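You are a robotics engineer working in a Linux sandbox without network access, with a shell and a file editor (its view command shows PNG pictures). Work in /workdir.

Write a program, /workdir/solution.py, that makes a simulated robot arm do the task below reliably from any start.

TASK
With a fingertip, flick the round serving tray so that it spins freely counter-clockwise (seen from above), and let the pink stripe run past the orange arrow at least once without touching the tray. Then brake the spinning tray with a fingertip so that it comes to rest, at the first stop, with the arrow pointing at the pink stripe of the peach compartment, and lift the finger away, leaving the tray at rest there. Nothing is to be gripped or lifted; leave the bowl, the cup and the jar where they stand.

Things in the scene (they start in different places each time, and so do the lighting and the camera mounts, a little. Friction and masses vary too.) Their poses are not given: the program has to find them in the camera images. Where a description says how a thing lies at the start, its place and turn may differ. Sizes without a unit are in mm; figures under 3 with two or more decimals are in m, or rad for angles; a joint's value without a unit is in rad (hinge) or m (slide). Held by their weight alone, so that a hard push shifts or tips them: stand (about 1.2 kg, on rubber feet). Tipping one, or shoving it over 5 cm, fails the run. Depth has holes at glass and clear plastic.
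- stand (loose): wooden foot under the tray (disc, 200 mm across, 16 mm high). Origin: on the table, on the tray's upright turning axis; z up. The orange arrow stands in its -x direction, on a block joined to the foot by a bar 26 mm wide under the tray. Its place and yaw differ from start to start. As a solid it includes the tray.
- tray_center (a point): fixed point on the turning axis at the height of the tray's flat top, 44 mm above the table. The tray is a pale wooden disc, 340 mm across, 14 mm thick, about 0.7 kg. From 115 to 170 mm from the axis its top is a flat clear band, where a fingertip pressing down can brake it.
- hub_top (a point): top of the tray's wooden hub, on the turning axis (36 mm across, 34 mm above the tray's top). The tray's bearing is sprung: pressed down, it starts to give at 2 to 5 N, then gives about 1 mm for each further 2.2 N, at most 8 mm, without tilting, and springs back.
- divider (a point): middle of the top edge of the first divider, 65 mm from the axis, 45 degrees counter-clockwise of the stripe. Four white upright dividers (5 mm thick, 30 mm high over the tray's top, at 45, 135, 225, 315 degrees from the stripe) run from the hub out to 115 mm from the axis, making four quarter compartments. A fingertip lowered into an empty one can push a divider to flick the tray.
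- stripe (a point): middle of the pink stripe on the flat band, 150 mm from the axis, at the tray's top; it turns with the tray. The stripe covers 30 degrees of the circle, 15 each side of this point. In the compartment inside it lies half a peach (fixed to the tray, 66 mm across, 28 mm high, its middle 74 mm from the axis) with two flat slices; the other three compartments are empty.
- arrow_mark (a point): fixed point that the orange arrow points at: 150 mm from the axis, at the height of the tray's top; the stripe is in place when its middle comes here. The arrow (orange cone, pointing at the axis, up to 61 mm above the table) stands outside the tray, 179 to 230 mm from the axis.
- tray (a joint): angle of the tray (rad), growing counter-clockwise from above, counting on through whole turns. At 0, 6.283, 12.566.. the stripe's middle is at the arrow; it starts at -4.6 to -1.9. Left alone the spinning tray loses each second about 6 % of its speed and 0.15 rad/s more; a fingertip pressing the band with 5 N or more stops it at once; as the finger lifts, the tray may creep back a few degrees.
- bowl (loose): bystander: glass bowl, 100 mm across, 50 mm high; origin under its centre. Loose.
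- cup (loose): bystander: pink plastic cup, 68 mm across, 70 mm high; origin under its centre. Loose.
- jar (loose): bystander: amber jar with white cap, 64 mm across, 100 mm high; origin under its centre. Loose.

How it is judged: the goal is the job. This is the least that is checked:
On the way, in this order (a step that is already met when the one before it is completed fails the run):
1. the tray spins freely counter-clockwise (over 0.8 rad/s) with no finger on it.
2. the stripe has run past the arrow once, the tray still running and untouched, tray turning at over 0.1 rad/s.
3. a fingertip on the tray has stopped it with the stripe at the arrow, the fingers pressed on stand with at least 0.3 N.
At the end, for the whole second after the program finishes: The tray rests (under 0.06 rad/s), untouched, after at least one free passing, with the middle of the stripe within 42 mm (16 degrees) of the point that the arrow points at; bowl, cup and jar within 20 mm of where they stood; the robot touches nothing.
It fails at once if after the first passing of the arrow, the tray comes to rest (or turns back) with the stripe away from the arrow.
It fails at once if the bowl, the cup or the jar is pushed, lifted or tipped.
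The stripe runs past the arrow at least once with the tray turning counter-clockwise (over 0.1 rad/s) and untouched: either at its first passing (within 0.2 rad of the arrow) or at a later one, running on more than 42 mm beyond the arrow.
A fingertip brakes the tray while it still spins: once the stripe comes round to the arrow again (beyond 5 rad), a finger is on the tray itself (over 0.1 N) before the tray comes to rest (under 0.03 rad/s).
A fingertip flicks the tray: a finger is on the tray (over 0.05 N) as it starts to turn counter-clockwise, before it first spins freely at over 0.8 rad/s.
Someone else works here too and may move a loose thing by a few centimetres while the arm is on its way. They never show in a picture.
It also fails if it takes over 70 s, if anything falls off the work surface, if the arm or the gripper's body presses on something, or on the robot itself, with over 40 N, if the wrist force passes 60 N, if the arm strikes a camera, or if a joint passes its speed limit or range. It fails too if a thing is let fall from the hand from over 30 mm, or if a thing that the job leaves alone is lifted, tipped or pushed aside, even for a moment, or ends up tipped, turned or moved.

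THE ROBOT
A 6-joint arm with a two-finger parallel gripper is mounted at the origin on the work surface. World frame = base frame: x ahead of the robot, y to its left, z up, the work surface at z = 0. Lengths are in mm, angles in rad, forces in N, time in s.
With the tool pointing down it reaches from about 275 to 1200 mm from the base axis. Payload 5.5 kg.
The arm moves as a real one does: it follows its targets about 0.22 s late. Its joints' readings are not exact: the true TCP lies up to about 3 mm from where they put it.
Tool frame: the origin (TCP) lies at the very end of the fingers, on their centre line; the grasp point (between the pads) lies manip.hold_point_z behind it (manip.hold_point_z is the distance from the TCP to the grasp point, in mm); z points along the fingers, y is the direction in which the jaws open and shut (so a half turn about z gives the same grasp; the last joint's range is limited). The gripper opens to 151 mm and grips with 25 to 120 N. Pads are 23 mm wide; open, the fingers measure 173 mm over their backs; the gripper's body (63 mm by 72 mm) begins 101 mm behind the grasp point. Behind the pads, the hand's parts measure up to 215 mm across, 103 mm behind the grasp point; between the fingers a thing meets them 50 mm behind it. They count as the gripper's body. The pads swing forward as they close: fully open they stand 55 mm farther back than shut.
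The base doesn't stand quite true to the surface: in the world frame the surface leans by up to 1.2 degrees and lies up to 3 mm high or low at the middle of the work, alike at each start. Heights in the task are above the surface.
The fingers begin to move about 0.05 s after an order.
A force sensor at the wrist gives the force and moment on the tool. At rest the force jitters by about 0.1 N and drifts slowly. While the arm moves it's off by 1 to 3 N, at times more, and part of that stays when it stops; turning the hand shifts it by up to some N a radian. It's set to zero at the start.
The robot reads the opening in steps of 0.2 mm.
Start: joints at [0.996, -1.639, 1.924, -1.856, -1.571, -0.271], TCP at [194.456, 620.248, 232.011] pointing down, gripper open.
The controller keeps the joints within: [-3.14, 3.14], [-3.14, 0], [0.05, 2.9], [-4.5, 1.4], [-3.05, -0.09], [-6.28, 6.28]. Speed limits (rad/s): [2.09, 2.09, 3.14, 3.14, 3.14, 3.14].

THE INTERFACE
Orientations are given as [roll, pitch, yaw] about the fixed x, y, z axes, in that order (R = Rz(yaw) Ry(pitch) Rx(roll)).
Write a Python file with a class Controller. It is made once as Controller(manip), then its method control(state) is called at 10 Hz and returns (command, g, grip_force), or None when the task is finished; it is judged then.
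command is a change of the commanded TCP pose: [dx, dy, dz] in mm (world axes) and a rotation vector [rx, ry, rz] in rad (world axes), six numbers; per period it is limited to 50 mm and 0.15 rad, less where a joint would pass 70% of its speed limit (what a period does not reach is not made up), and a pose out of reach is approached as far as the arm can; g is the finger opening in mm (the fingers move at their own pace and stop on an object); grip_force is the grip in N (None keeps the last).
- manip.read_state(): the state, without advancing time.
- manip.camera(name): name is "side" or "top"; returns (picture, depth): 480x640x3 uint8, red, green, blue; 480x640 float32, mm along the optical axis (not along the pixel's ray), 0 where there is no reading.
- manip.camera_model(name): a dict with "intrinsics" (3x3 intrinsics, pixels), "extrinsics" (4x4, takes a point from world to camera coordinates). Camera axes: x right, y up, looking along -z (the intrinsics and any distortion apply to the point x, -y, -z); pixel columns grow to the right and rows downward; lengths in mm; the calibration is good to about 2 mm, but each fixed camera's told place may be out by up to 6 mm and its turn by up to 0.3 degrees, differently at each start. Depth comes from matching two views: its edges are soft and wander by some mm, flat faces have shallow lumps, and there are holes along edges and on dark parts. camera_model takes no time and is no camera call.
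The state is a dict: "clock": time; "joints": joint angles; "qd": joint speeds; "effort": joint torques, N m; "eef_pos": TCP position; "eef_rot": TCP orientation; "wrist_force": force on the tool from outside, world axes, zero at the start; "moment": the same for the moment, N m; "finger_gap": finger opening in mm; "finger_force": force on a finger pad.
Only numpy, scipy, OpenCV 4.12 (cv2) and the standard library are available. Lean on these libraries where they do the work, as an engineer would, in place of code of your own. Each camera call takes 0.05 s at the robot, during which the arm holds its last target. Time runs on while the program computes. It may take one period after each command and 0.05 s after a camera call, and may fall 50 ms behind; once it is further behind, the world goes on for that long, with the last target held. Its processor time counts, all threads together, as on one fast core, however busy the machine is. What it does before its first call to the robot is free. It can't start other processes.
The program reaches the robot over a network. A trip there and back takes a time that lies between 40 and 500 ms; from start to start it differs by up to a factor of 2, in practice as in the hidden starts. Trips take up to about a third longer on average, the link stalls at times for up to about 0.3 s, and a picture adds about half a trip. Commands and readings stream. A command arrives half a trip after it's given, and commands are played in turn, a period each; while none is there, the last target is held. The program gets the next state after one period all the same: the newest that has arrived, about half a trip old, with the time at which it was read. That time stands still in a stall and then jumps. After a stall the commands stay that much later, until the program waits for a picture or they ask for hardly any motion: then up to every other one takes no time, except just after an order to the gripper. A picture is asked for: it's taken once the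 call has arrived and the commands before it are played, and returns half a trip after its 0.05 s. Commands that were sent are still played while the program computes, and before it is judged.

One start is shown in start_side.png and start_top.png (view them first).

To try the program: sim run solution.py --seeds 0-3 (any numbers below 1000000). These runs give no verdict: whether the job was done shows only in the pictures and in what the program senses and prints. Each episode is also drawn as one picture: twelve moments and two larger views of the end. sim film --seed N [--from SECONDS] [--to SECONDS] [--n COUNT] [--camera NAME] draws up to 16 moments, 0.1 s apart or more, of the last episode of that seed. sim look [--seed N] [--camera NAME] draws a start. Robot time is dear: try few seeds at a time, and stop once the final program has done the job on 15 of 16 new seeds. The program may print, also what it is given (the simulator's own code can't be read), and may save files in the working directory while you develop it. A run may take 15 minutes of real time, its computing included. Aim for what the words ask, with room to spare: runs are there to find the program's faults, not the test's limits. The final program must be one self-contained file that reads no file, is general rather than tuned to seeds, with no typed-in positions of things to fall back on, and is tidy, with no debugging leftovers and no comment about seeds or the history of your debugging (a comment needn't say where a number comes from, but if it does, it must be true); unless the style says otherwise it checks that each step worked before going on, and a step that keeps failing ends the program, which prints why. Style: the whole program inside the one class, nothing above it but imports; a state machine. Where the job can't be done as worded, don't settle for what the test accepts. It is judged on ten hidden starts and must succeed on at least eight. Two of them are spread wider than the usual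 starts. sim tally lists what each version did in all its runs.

View /workdir/start_side.png

View /workdir/start_top.png

```bash
cd /workdir; ls -la; sim --help; sim run --help; python3 -V; nproc
```

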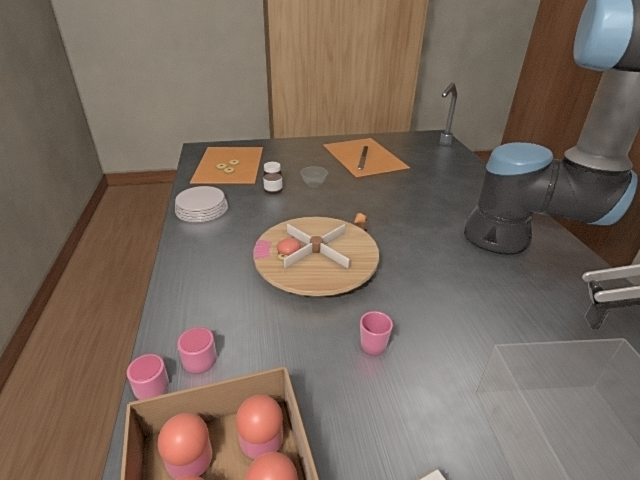

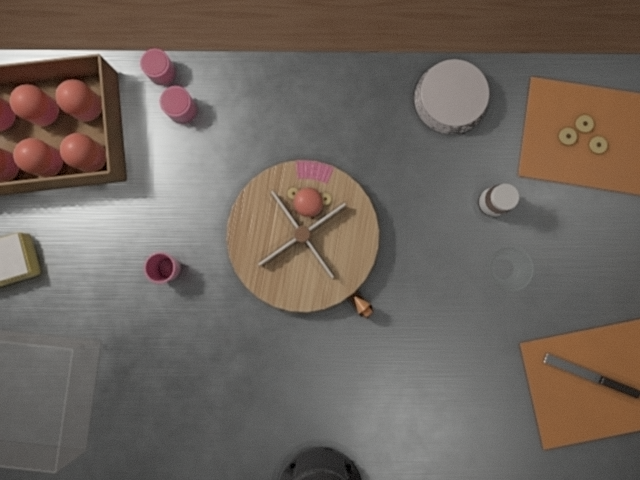

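```text
total 780
drwxr-xr-x  3 agent agent   4096 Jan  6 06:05 .
drwxr-xr-x 23 root  root    4096 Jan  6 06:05 ..
drwxr-xr-x  2 agent agent   4096 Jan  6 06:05 pics
-rw-r--r--  1 agent agent 394715 Jan  1  1970 start_side.png
-rw-r--r--  1 agent agent 387405 Jan  1  1970 start_top.png
usage: sim [-h] {run,look,film,tally} ...

positional arguments:
  {run,look,film,tally}

options:
  -h, --help            show this help message and exit
usage: sim run [-h] [--seeds SEEDS] [--film] program

positional arguments:
  program

options:
  -h, --help     show this help message and exit
  --seeds SEEDS
  --film
Python 3.13.15
4
```

```bash
cd /workdir; sim look --help; sim film --help; sim tally; for s in 1 2 3 4 5 6; do sim look --seed $s --camera top; done; ls pics; python3 -c "import scipy,cv2,numpy;print(scipy.__version__,numpy.__version__)"; python3 -c "import matplotlib"
```

```text
usage: sim look [-h] [--seed SEED] [--camera CAMERA]

options:
  -h, --help       show this help message and exit
  --seed SEED
  --camera CAMERA
usage: sim film [-h] [--seed SEED] [--from START] [--to STOP] [--n N]
                [--camera CAMERA]

options:
  -h, --help       show this help message and exit
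  --seed SEED
  --from START
  --to STOP
  --n N
  --camera CAMERA
no runs yet
picture: /workdir/pics/look_1.png
picture: /workdir/pics/look_2.png
picture: /workdir/pics/look_3.png
picture: /workdir/pics/look_4.png
picture: /workdir/pics/look_5.png
picture: /workdir/pics/look_6.png
look_1.png
look_2.png
look_3.png
look_4.png
look_5.png
look_6.png
1.16.1 2.3.5
Traceback (most recent call last):
  File "<string>", line 1, in <module>
    import matplotlib
ModuleNotFoundError: No module named 'matplotlib'
```

```bash
cd /workdir; python3 -c "
import cv2,numpy as np
im=[cv2.imread(f'pics/look_{i}.png') for i in range(1,7)]
print(im[0].shape)
cv2.imwrite('pics/m.png',np.vstack([np.hstack(im[:3]),np.hstack(im[3:])]))"
```

View /workdir/pics/m.png

```text
(480, 640, 3)
```

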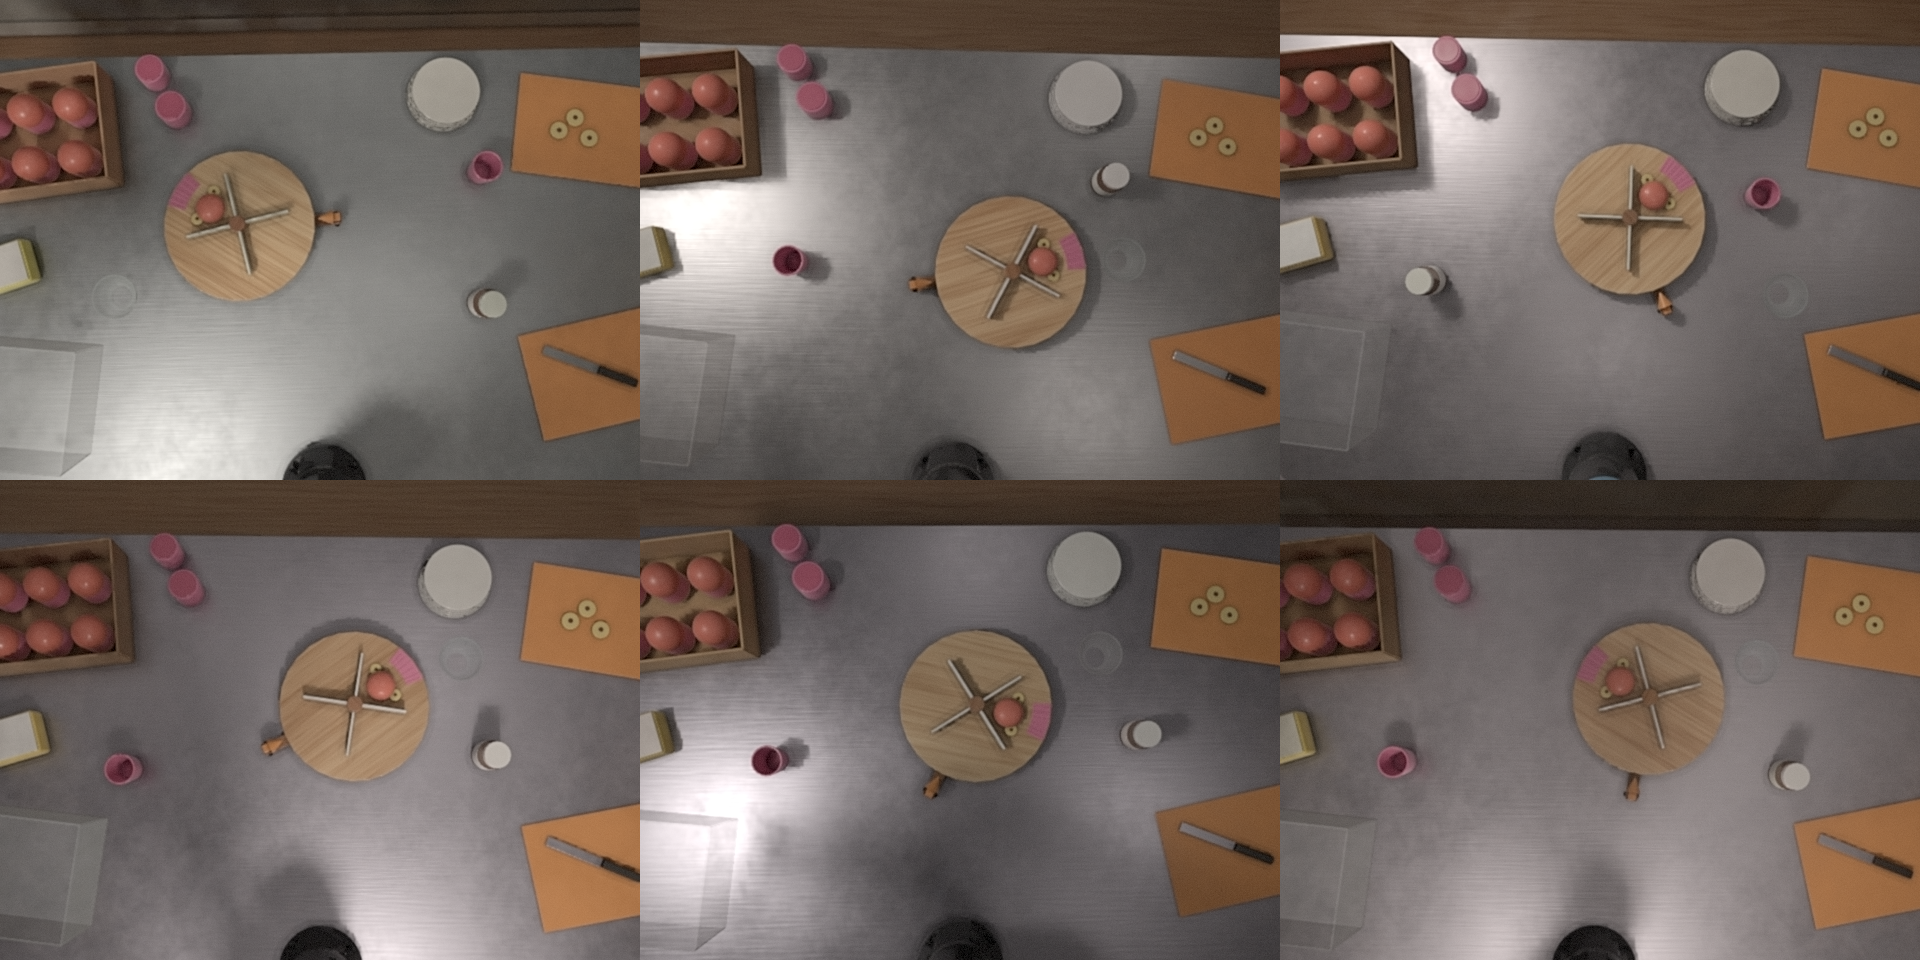

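```bash
mkdir -p /workdir/dev && cd /workdir && cat > dev/probe.py <<'E'
import numpy as np, pickle, time
class Controller:
    def __init__(s, manip):
        s.m=manip; s.log=[]; s.pics=[]; s.gen=s.run(); print([a for a in dir(manip) if not a.startswith('_')], manip.hold_point_z)
    def cam(s,n):
        a=s.m.read_state()['clock']; p,d=s.m.camera(n); st=s.m.read_state()
        s.pics.append((n,a,st['clock'],p,d,st)); print(n,round(a,3),round(st['clock'],3),round(st['clock']-a,3))
    def run(s):
        print(s.st)
        s.cam('top'); s.cam('side')
        z=np.zeros(6)
        p0=np.array(s.st['eef_pos']); tgt=np.array([400,0,200.])
        for i in range(25): yield np.r_[(tgt-p0)/25,0,0,0]
        for i in range(10): yield z
        for i in range(6): s.cam('top')
        for i in range(4):
            s.cam('side'); yield z
        for k in range(2):
            for i in range(8): yield z
            yield np.array([0,0,-10,0,0,0.])
            for i in range(10): yield z
            yield np.array([0,0,10,0,0,0.])
        for i in range(8): yield z
        for i in range(6): yield np.array([0,25,0,0,0,0.])
        for i in range(10): yield z
        s.cam('top'); s.cam('side')
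        for i in range(6): yield np.array([0,-25,0,0,0,0.])
        for i in range(10): yield z
    def control(s,st):
        s.st=st
        try: c=next(s.gen)
        except StopIteration:
            pickle.dump((s.log,s.pics,{n:s.m.camera_model(n) for n in('top','side')}),open('/workdir/dev/probe.pkl','wb')); return None
        s.log.append((s.m.read_state(),c)); return c,0,40
E
sim run dev/probe.py --seeds 1
```

```text
seed 1: ran (16.22 s)
  peaks (forces smoothed over 0.04 s; joint_speed as a share of its limit): {'wrist_N': 1.88, 'joint_speed': 0.34}
  printed:
    ['Unreachable', 'camera', 'camera_model', 'hold_point_z', 'read_state'] 18.0
    {'clock': 0.0, 'joints': array([ 0.99600163, -1.63869578,  1.92420146, -1.85630608, -1.57079849,
           -0.27099567]), 'qd': array([-0.00016781,  0.00026952, -0.00041536, -0.00025467,  0.00147336,
            0.00049287]), 'effort': array([ 6.37819571e-01, -4.11196770e+01, -4.70055895e+01, -4.50035248e+00,
            7.94709871e-03,  6.73525228e-03]), 'eef_pos': array([194.45591357, 620.25016636, 232.00798443]), 'eef_rot': array([ 3.14158948e+00, -3.34805579e-06,  1.26699731e+00]), 'wrist_force': array([0., 0., 0.]), 'moment': array([0.01098882, 0.00732546, 0.00414071]), 'finger_force': 0.0, 'finger_gap': 150.72}
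    top 0.0 0.158 0.158
    side 0.158 0.358 0.2
    top 3.883 4.108 0.225
    top 4.108 4.3 0.192
    top 4.3 4.517 0.217
    top 4.517 4.725 0.208
    top 4.725 4.942 0.217
    top 4.942 5.142 0.2
    side 5.142 5.358 0.217
    side 5.45 5.667 0.217
    side 5.767 5.975 0.208
    side 6.075 6.275 0.2
    top 12.775 12.992 0.217
    side 12.992 13.2 0.208
seed 1 drawn, picture: /workdir/pics/film_1_1.png
1 run
```

```bash
cd /workdir; python3 -c "
import pickle,numpy as np,cv2
np.set_printoptions(precision=3,suppress=True,linewidth=160)
log,pics,cm=pickle.load(open('dev/probe.pkl','rb'))
print(cm)
for i,(s,c) in enumerate(log): print(i,round(s['clock'],3),c[:3],s['eef_pos'],s['wrist_force'],s['finger_gap'],s['qd'][:3])
def dv(d,a,b): return cv2.applyColorMap(np.clip((d-a)/(b-a)*255,0,255).astype('u1'),cv2.COLORMAP_JET)
d=pics[0][4]; m=np.median(d);print(m)
cv2.imwrite('pics/m.png',np.vstack([np.hstack([pics[2][3][...,::-1],pics[9][3][...,::-1],dv(d,m-100,m+30)]),np.hstack([pics[-2][3][...,::-1],pics[-1][3][...,::-1],dv(pics[1][4],600,2000)])]))
"
```

View /workdir/pics/m.png

```text
{'top': {'intrinsics': array([[532.786,   0.   , 322.656],
       [  0.   , 532.786, 234.726],
       [  0.   ,   0.   ,   1.   ]]), 'extrinsics': array([[   -0.02 ,    -1.   ,    -0.012,    11.117],
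       [    0.995,    -0.021,     0.097,  -557.135],
       [   -0.097,    -0.01 ,     0.995, -1180.929],
       [    0.   ,     0.   ,     0.   ,     1.   ]])}, 'side': {'intrinsics': array([[413.598,   0.   , 314.571],
       [  0.   , 413.598, 233.59 ],
       [  0.   ,   0.   ,   1.   ]]), 'extrinsics': array([[   -0.978,     0.206,    -0.028,   544.73 ],
       [   -0.135,    -0.524,     0.841,    13.344],
       [    0.159,     0.826,     0.54 , -1278.192],
       [    0.   ,     0.   ,     0.   ,     1.   ]])}}
0 0.358 [  8.222 -24.81   -1.28 ] [194.454 620.251 232.021] [0.112 0.036 0.057] 150.72 [ 0.001 -0.    -0.   ]
1 0.483 [  8.222 -24.81   -1.28 ] [194.456 620.25  232.014] [ 0.019 -0.039 -0.038] 150.72 [-0.001 -0.     0.001]
2 0.583 [  8.222 -24.81   -1.28 ] [194.741 619.636 232.009] [-0.502  2.348  0.199] 147.264 [-0.043 -0.045  0.044]
3 0.683 [  8.222 -24.81   -1.28 ] [197.569 611.342 231.536] [-0.631  2.075 -0.691] 135.552 [-0.179 -0.189  0.181]
4 0.775 [  8.222 -24.81   -1.28 ] [202.768 596.535 230.977] [-0.212  1.263 -1.134] 121.536 [-0.258 -0.266  0.249]
5 0.883 [  8.222 -24.81   -1.28 ] [210.306 574.675 230.052] [-0.505  0.578  0.05 ] 101.56800000000001 [-0.324 -0.315  0.286]
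6 0.983 [  8.222 -24.81   -1.28 ] [218.087 551.938 229.034] [ 0.366  0.142 -0.275] 81.984 [-0.367 -0.338  0.296]
7 1.067 [  8.222 -24.81   -1.28 ] [224.808 532.044 228.081] [-0.932  0.141 -0.018] 68.54400000000001 [-0.397 -0.348  0.294]
8 1.183 [  8.222 -24.81   -1.28 ] [234.387 503.549 226.678] [-0.952  0.016 -0.654] 49.92 [-0.433 -0.351  0.28 ]
9 1.283 [  8.222 -24.81   -1.28 ] [242.632 478.871 225.41 ] [0.303 0.634 0.28 ] 33.792 [-0.462 -0.348  0.268]
10 1.383 [  8.222 -24.81   -1.28 ] [250.901 454.097 224.123] [0.84  0.709 0.486] 17.856 [-0.492 -0.344  0.252]
11 1.467 [  8.222 -24.81   -1.28 ] [257.787 433.421 223.034] [ 0.402  0.905 -0.826] 4.4159999999999995 [-0.517 -0.338  0.24 ]
12 1.583 [  8.222 -24.81   -1.28 ] [267.33  404.651 221.51 ] [-0.261  0.894 -0.883] 0.0 [-0.534 -0.319  0.215]
13 1.683 [  8.222 -24.81   -1.28 ] [275.263 380.68  220.229] [-0.419  0.332  0.023] 0.0 [-0.564 -0.307  0.199]
14 1.775 [  8.222 -24.81   -1.28 ] [282.649 358.479 219.031] [-0.757  0.583 -0.087] -0.0 [-0.597 -0.3    0.184]
15 1.883 [  8.222 -24.81   -1.28 ] [291.499 331.941 217.625] [-0.528  0.931  1.124] 0.0 [-0.633 -0.283  0.169]
16 1.975 [  8.222 -24.81   -1.28 ] [299.028 309.353 216.414] [-0.082  0.589  0.284] 0.0 [-0.66  -0.265  0.152]
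17 2.075 [  8.222 -24.81   -1.28 ] [307.3   284.672 215.167] [0.725 0.466 0.037] 0.0 [-0.684 -0.242  0.138]
18 2.183 [  8.222 -24.81   -1.28 ] [316.151 257.866 213.632] [ 0.786  0.894 -0.243] 0.0 [-0.704 -0.212  0.117]
19 2.283 [  8.222 -24.81   -1.28 ] [324.365 233.156 212.292] [0.94  0.512 0.906] 0.0 [-0.717 -0.18   0.101]
20 2.383 [  8.222 -24.81   -1.28 ] [332.58  208.445 210.944] [0.227 0.528 0.503] -0.0 [-0.721 -0.143  0.083]
21 2.483 [  8.222 -24.81   -1.28 ] [340.788 183.754 209.611] [ 0.647  0.274 -0.387] 0.0 [-0.72  -0.105  0.066]
22 2.583 [  8.222 -24.81   -1.28 ] [348.991 159.066 208.284] [ 0.343  1.024 -0.16 ] -0.0 [-0.712 -0.064  0.048]
23 2.675 [  8.222 -24.81   -1.28 ] [356.542 136.43  207.103] [0.442 0.061 0.987] -0.0 [-0.698 -0.025  0.032]
24 2.783 [  8.222 -24.81   -1.28 ] [365.401 109.681 205.668] [-0.015  0.418  1.398] 0.0 [-0.672  0.022  0.014]
25 2.858 [0. 0. 0.] [371.564  91.155 204.724] [ 0.647  0.525 -0.521] 0.0 [-0.652  0.055  0.   ]
26 2.983 [0. 0. 0.] [381.798  60.237 203.144] [-0.593  0.084 -0.29 ] 0.0 [-0.61   0.107 -0.021]
27 3.083 [0. 0. 0.] [389.879  35.692 201.899] [ 0.354 -1.322 -0.859] 0.0 [-0.539  0.136 -0.033]
28 3.175 [0. 0. 0.] [395.147  18.382 200.988] [ 0.806 -1.985 -0.181] 0.0 [-0.324  0.086 -0.022]
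29 3.283 [0. 0. 0.] [398.061   7.623 200.385] [ 0.531 -0.562 -0.315] 0.0 [-0.142  0.037 -0.009]
30 3.383 [0. 0. 0.] [399.176   3.252 200.14 ] [ 0.113 -0.601 -0.184] 0.0 [-0.063  0.016 -0.004]
31 3.475 [0. 0. 0.] [399.631   1.453 200.064] [0.272 0.018 0.063] 0.0 [-0.029  0.006 -0.003]
32 3.583 [0. 0. 0.] [399.86    0.565 200.025] [ 0.096  0.171 -0.298] 0.0 [-0.01   0.002  0.   ]
33 3.683 [0. 0. 0.] [399.948   0.22  200.015] [ 0.177  0.214 -0.178] 0.0 [-0.005  0.001 -0.001]
34 3.783 [0. 0. 0.] [399.976   0.094 200.005] [ 0.114  0.317 -0.201] 0.0 [-0.002  0.001  0.001]
35 5.358 [0. 0. 0.] [400.005  -0.006 200.006] [ 0.032  0.413 -0.167] 0.0 [-0. -0.  0.]
36 5.667 [0. 0. 0.] [400.006  -0.006 200.007] [-0.055  0.305 -0.124] -0.0 [-0.001  0.001 -0.   ]
37 5.975 [0. 0. 0.] [400.003  -0.006 200.009] [-0.01   0.369 -0.133] -0.0 [0. 0. 0.]
38 6.275 [0. 0. 0.] [400.003  -0.005 200.005] [ 0.037  0.312 -0.072] 0.0 [ 0.    -0.    -0.002]
39 6.375 [0. 0. 0.] [400.002   0.    200.   ] [-0.028  0.406 -0.09 ] 0.0 [0.    0.001 0.   ]
40 6.475 [0. 0. 0.] [400.      0.006 200.   ] [ 0.116  0.377 -0.074] 0.0 [-0.    -0.001  0.   ]
41 6.575 [0. 0. 0.] [400.002  -0.003 200.003] [-0.095  0.383 -0.036] 0.0 [0.    0.001 0.   ]
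42 6.65 [0. 0. 0.] [400.005  -0.007 200.002] [-0.026  0.379 -0.153] 0.0 [-0.001  0.    -0.   ]
43 6.775 [0. 0. 0.] [400.006  -0.    200.01 ] [ 0.068  0.334 -0.075] 0.0 [ 0.001 -0.    -0.001]
44 6.875 [0. 0. 0.] [400.002  -0.003 200.004] [-0.009  0.391 -0.153] 0.0 [-0.001 -0.001 -0.   ]
45 6.975 [0. 0. 0.] [400.002  -0.006 200.009] [-0.096  0.323 -0.116] 0.0 [-0.     0.    -0.001]
46 7.075 [0. 0. 0.] [399.999  -0.007 200.004] [ 0.007  0.368 -0.06 ] 0.0 [ 0. -0. -0.]
47 7.175 [  0.   0. -10.] [399.997   0.005 200.   ] [ 0.075  0.371 -0.124] 0.0 [-0.001 -0.    -0.   ]
48 7.25 [0. 0. 0.] [400.001  -0.    200.007] [-0.051  0.348 -0.101] 0.0 [-0.    -0.001 -0.001]
49 7.367 [0. 0. 0.] [400.013  -0.017 199.966] [-0.135  0.302  0.316] -0.0 [-0.     0.002  0.005]
50 7.467 [0. 0. 0.] [400.166  -0.079 197.832] [ 0.263 -0.129  0.9  ] 0.0 [0.001 0.017 0.064]
51 7.575 [0. 0. 0.] [399.997   0.    193.744] [-0.122  0.016 -0.267] 0.0 [-0.     0.013  0.047]
52 7.675 [0. 0. 0.] [399.953   0.02  191.659] [ 0.194 -0.241 -0.121] 0.0 [-0.     0.006  0.022]
53 7.775 [0. 0. 0.] [399.958   0.019 190.697] [0.173 0.004 0.219] -0.0 [0.    0.004 0.011]
54 7.867 [0. 0. 0.] [399.983   0.008 190.319] [0.071 0.073 0.146] -0.0 [-0.001  0.003  0.004]
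55 7.975 [0. 0. 0.] [399.992   0.005 190.124] [0.22  0.015 0.162] -0.0 [0.001 0.    0.002]
56 8.075 [0. 0. 0.] [399.998  -0.011 190.06 ] [0.158 0.041 0.226] 0.0 [-0.  0.  0.]
57 8.175 [0. 0. 0.] [400.005  -0.007 190.027] [0.15  0.103 0.26 ] 0.0 [-0.    -0.     0.001]
58 8.275 [ 0.  0. 10.] [400.003  -0.003 190.011] [0.061 0.028 0.158] -0.0 [-0.    -0.001  0.001]
59 8.375 [0. 0. 0.] [399.998   0.001 190.003] [0.094 0.059 0.243] 0.0 [ 0.     0.    -0.002]
60 8.475 [0. 0. 0.] [399.981  -0.001 190.075] [ 0.255  0.034 -0.414] 0.0 [-0.    -0.002 -0.009]
61 8.567 [0. 0. 0.] [399.865   0.057 192.205] [-0.072  0.164 -0.534] -0.0 [ 0.    -0.016 -0.065]
62 8.675 [0. 0. 0.] [400.062  -0.03  196.276] [-0.082 -0.027 -0.013] 0.0 [ 0.    -0.012 -0.046]
63 8.758 [0. 0. 0.] [400.08   -0.03  198.071] [0.25  0.117 0.147] 0.0 [ 0.    -0.007 -0.026]
64 8.85 [0. 0. 0.] [400.045  -0.025 199.109] [0.059 0.028 0.12 ] -0.0 [-0.001 -0.003 -0.012]
65 8.975 [0. 0. 0.] [400.03   -0.017 199.711] [-0.174  0.102 -0.097] 0.0 [-0.    -0.001 -0.006]
66 9.075 [0. 0. 0.] [400.008  -0.011 199.879] [-0.041  0.041 -0.06 ] 0.0 [-0.    -0.    -0.003]
67 9.158 [  0.   0. -10.] [400.01   -0.007 199.947] [0.049 0.045 0.01 ] 0.0 [ 0.    -0.001 -0.001]
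68 9.275 [0. 0. 0.] [400.009  -0.004 199.984] [ 0.002  0.108 -0.06 ] 0.0 [-0.  0.  0.]
69 9.375 [0. 0. 0.] [400.029  -0.021 199.927] [-0.142 -0.18   0.538] 0.0 [-0.     0.001  0.007]
70 9.458 [0. 0. 0.] [400.17   -0.082 198.153] [0.025 0.284 0.263] 0.0 [0.    0.016 0.061]
71 9.575 [0. 0. 0.] [399.991  -0.001 193.745] [0.111 0.517 0.111] -0.0 [0.    0.012 0.047]
72 9.658 [0. 0. 0.] [399.951   0.021 191.895] [ 0.033 -0.131 -0.07 ] 0.0 [0.001 0.007 0.025]
73 9.775 [0. 0. 0.] [399.968   0.015 190.706] [-0.108  0.076  0.228] -0.0 [-0.     0.002  0.01 ]
74 9.875 [0. 0. 0.] [399.992   0.006 190.307] [-0.056  0.11   0.179] 0.0 [0.    0.001 0.005]
75 9.975 [0. 0. 0.] [399.99    0.004 190.118] [-0.118  0.12  -0.016] 0.0 [-0.     0.001  0.001]
76 10.075 [0. 0. 0.] [400.001  -0.01  190.054] [-0.03   0.014  0.076] 0.0 [ 0.     0.001 -0.   ]
77 10.167 [0. 0. 0.] [399.991  -0.01  190.022] [-0.073  0.071  0.179] 0.0 [-0.     0.     0.001]
78 10.275 [ 0.  0. 10.] [399.995   0.003 190.01 ] [-0.043  0.033 -0.07 ] -0.0 [-0.  0.  0.]
79 10.358 [0. 0. 0.] [399.998   0.004 190.006] [-0.104  0.084  0.043] 0.0 [-0.001 -0.001  0.   ]
80 10.475 [0. 0. 0.] [399.99    0.007 190.093] [ 0.089  0.012 -0.469] 0.0 [-0.    -0.002 -0.008]
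81 10.575 [0. 0. 0.] [399.872   0.057 192.547] [-0.018  0.154 -0.52 ] -0.0 [ 0.001 -0.015 -0.067]
82 10.675 [0. 0. 0.] [400.049  -0.022 196.26 ] [-0.152 -0.141  0.315] 0.0 [-0.    -0.012 -0.046]
83 10.758 [0. 0. 0.] [400.086  -0.034 198.071] [-0.12   0.188 -0.042] 0.0 [ 0.    -0.008 -0.026]
84 10.858 [0. 0. 0.] [400.053  -0.023 199.178] [0.121 0.294 0.219] 0.0 [-0.001 -0.003 -0.011]
85 10.967 [0. 0. 0.] [400.047  -0.024 199.708] [0.139 0.177 0.101] 0.0 [-0.    -0.001 -0.003]
86 11.067 [0. 0. 0.] [400.014  -0.008 199.868] [ 0.14   0.172 -0.016] 0.0 [-0.001 -0.    -0.002]
87 11.175 [ 0. 25.  0.] [399.999  -0.004 199.947] [ 0.186  0.128 -0.062] 0.0 [-0.    -0.    -0.001]
88 11.275 [ 0. 25.  0.] [400.005  -0.008 199.977] [ 0.122  0.175 -0.135] 0.0 [-0. -0.  0.]
89 11.375 [ 0. 25.  0.] [400.014   0.272 199.999] [ 0.303 -1.283  0.064] 0.0 [ 0.043  0.003 -0.002]
90 11.475 [ 0. 25.  0.] [400.201   6.814 199.994] [ 0.294 -1.967 -0.617] 0.0 [ 0.295  0.012 -0.007]
91 11.575 [ 0. 25.  0.] [400.558  22.322 200.008] [-0.38  -0.99   0.094] 0.0 [ 0.482  0.033 -0.014]
92 11.667 [ 0. 25.  0.] [400.875  41.144 200.021] [-0.774 -1.314 -0.242] 0.0 [ 0.572  0.06  -0.025]
93 11.775 [0. 0. 0.] [401.143  66.079 200.049] [ 0.094 -0.179  0.093] -0.0 [ 0.623  0.096 -0.043]
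94 11.867 [0. 0. 0.] [401.282  88.185 200.081] [-0.699  0.095  0.851] 0.0 [ 0.64   0.125 -0.057]
95 11.975 [0. 0. 0.] [401.34  114.582 200.127] [ 0.573 -0.259  0.56 ] 0.0 [ 0.599  0.144 -0.067]
96 12.067 [0. 0. 0.] [400.96  131.772 200.105] [ 0.393  2.183 -0.413] -0.0 [ 0.365  0.091 -0.043]
97 12.158 [0. 0. 0.] [400.506 141.318 200.047] [ 0.182  1.254 -0.318] -0.0 [ 0.185  0.048 -0.021]
98 12.267 [0. 0. 0.] [400.193 146.548 200.004] [ 0.066  0.714 -0.201] -0.0 [ 0.076  0.02  -0.009]
99 12.375 [0. 0. 0.] [400.078 148.652 200.005] [-0.014 -0.002 -0.095] 0.0 [ 0.031  0.008 -0.003]
100 12.467 [0. 0. 0.] [400.034 149.394 200.002] [-0.022  0.115  0.287] 0.0 [ 0.014  0.004 -0.002]
101 12.567 [0. 0. 0.] [400.009 149.75  200.023] [0.067 0.072 0.27 ] 0.0 [ 0.006  0.001 -0.001]
102 12.667 [0. 0. 0.] [400.008 149.893 200.02 ] [0.003 0.118 0.248] 0.0 [ 0.003  0.001 -0.   ]
103 13.2 [  0. -25.   0.] [399.995 150.001 200.007] [-0.069 -0.004  0.266] 0.0 [-0. -0.  0.]
104 13.283 [  0. -25.   0.] [400.    149.991 199.998] [-0.003  0.128  0.247] 0.0 [ 0.001 -0.     0.   ]
105 13.408 [  0. -25.   0.] [400.025 149.023 200.009] [-0.104  1.716 -0.121] -0.0 [-0.104 -0.031  0.014]
106 13.508 [  0. -25.   0.] [400.196 139.878 200.022] [-0.119  1.664  0.064] -0.0 [-0.358 -0.099  0.046]
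107 13.608 [  0. -25.   0.] [400.529 122.901 200.056] [ 0.106  0.11  -0.115] 0.0 [-0.497 -0.124  0.059]
108 13.692 [  0. -25.   0.] [400.791 105.809 200.072] [ 0.508  0.051 -0.678] 0.0 [-0.568 -0.124  0.056]
109 13.808 [0. 0. 0.] [401.094  79.143 200.089] [ 0.65  -0.489 -0.302] 0.0 [-0.62  -0.104  0.045]
110 13.908 [0. 0. 0.] [401.239  55.273 200.073] [ 0.473 -0.217 -0.1  ] 0.0 [-0.616 -0.075  0.032]
111 14.008 [0. 0. 0.] [401.246  31.928 200.048] [ 0.505 -2.077 -0.11 ] 0.0 [-0.556 -0.043  0.018]
112 14.108 [0. 0. 0.] [400.885  15.126 200.037] [ 0.28  -1.687  0.246] 0.0 [-0.311 -0.022  0.01 ]
113 14.208 [0. 0. 0.] [400.469   6.62  200.017] [ 0.014 -0.825  0.514] 0.0 [-0.145 -0.01   0.004]
114 14.308 [0. 0. 0.] [400.218   2.799 199.991] [-0.    -0.308  0.026] 0.0 [-0.063 -0.005  0.002]
115 14.4 [0. 0. 0.] [400.105   1.257 200.002] [-0.057  0.033  0.128] 0.0 [-0.028 -0.003  0.002]
116 14.5 [0. 0. 0.] [400.042   0.516 199.997] [-0.135  0.327 -0.289] 0.0 [-0.011 -0.001  0.002]
117 14.6 [0. 0. 0.] [400.008   0.213 199.993] [ 0.102  0.24  -0.084] 0.0 [-0.005 -0.     0.001]
118 14.708 [0. 0. 0.] [400.015   0.079 200.014] [ 0.073  0.25  -0.061] -0.0 [-0.002 -0.     0.001]
1226.4004
```

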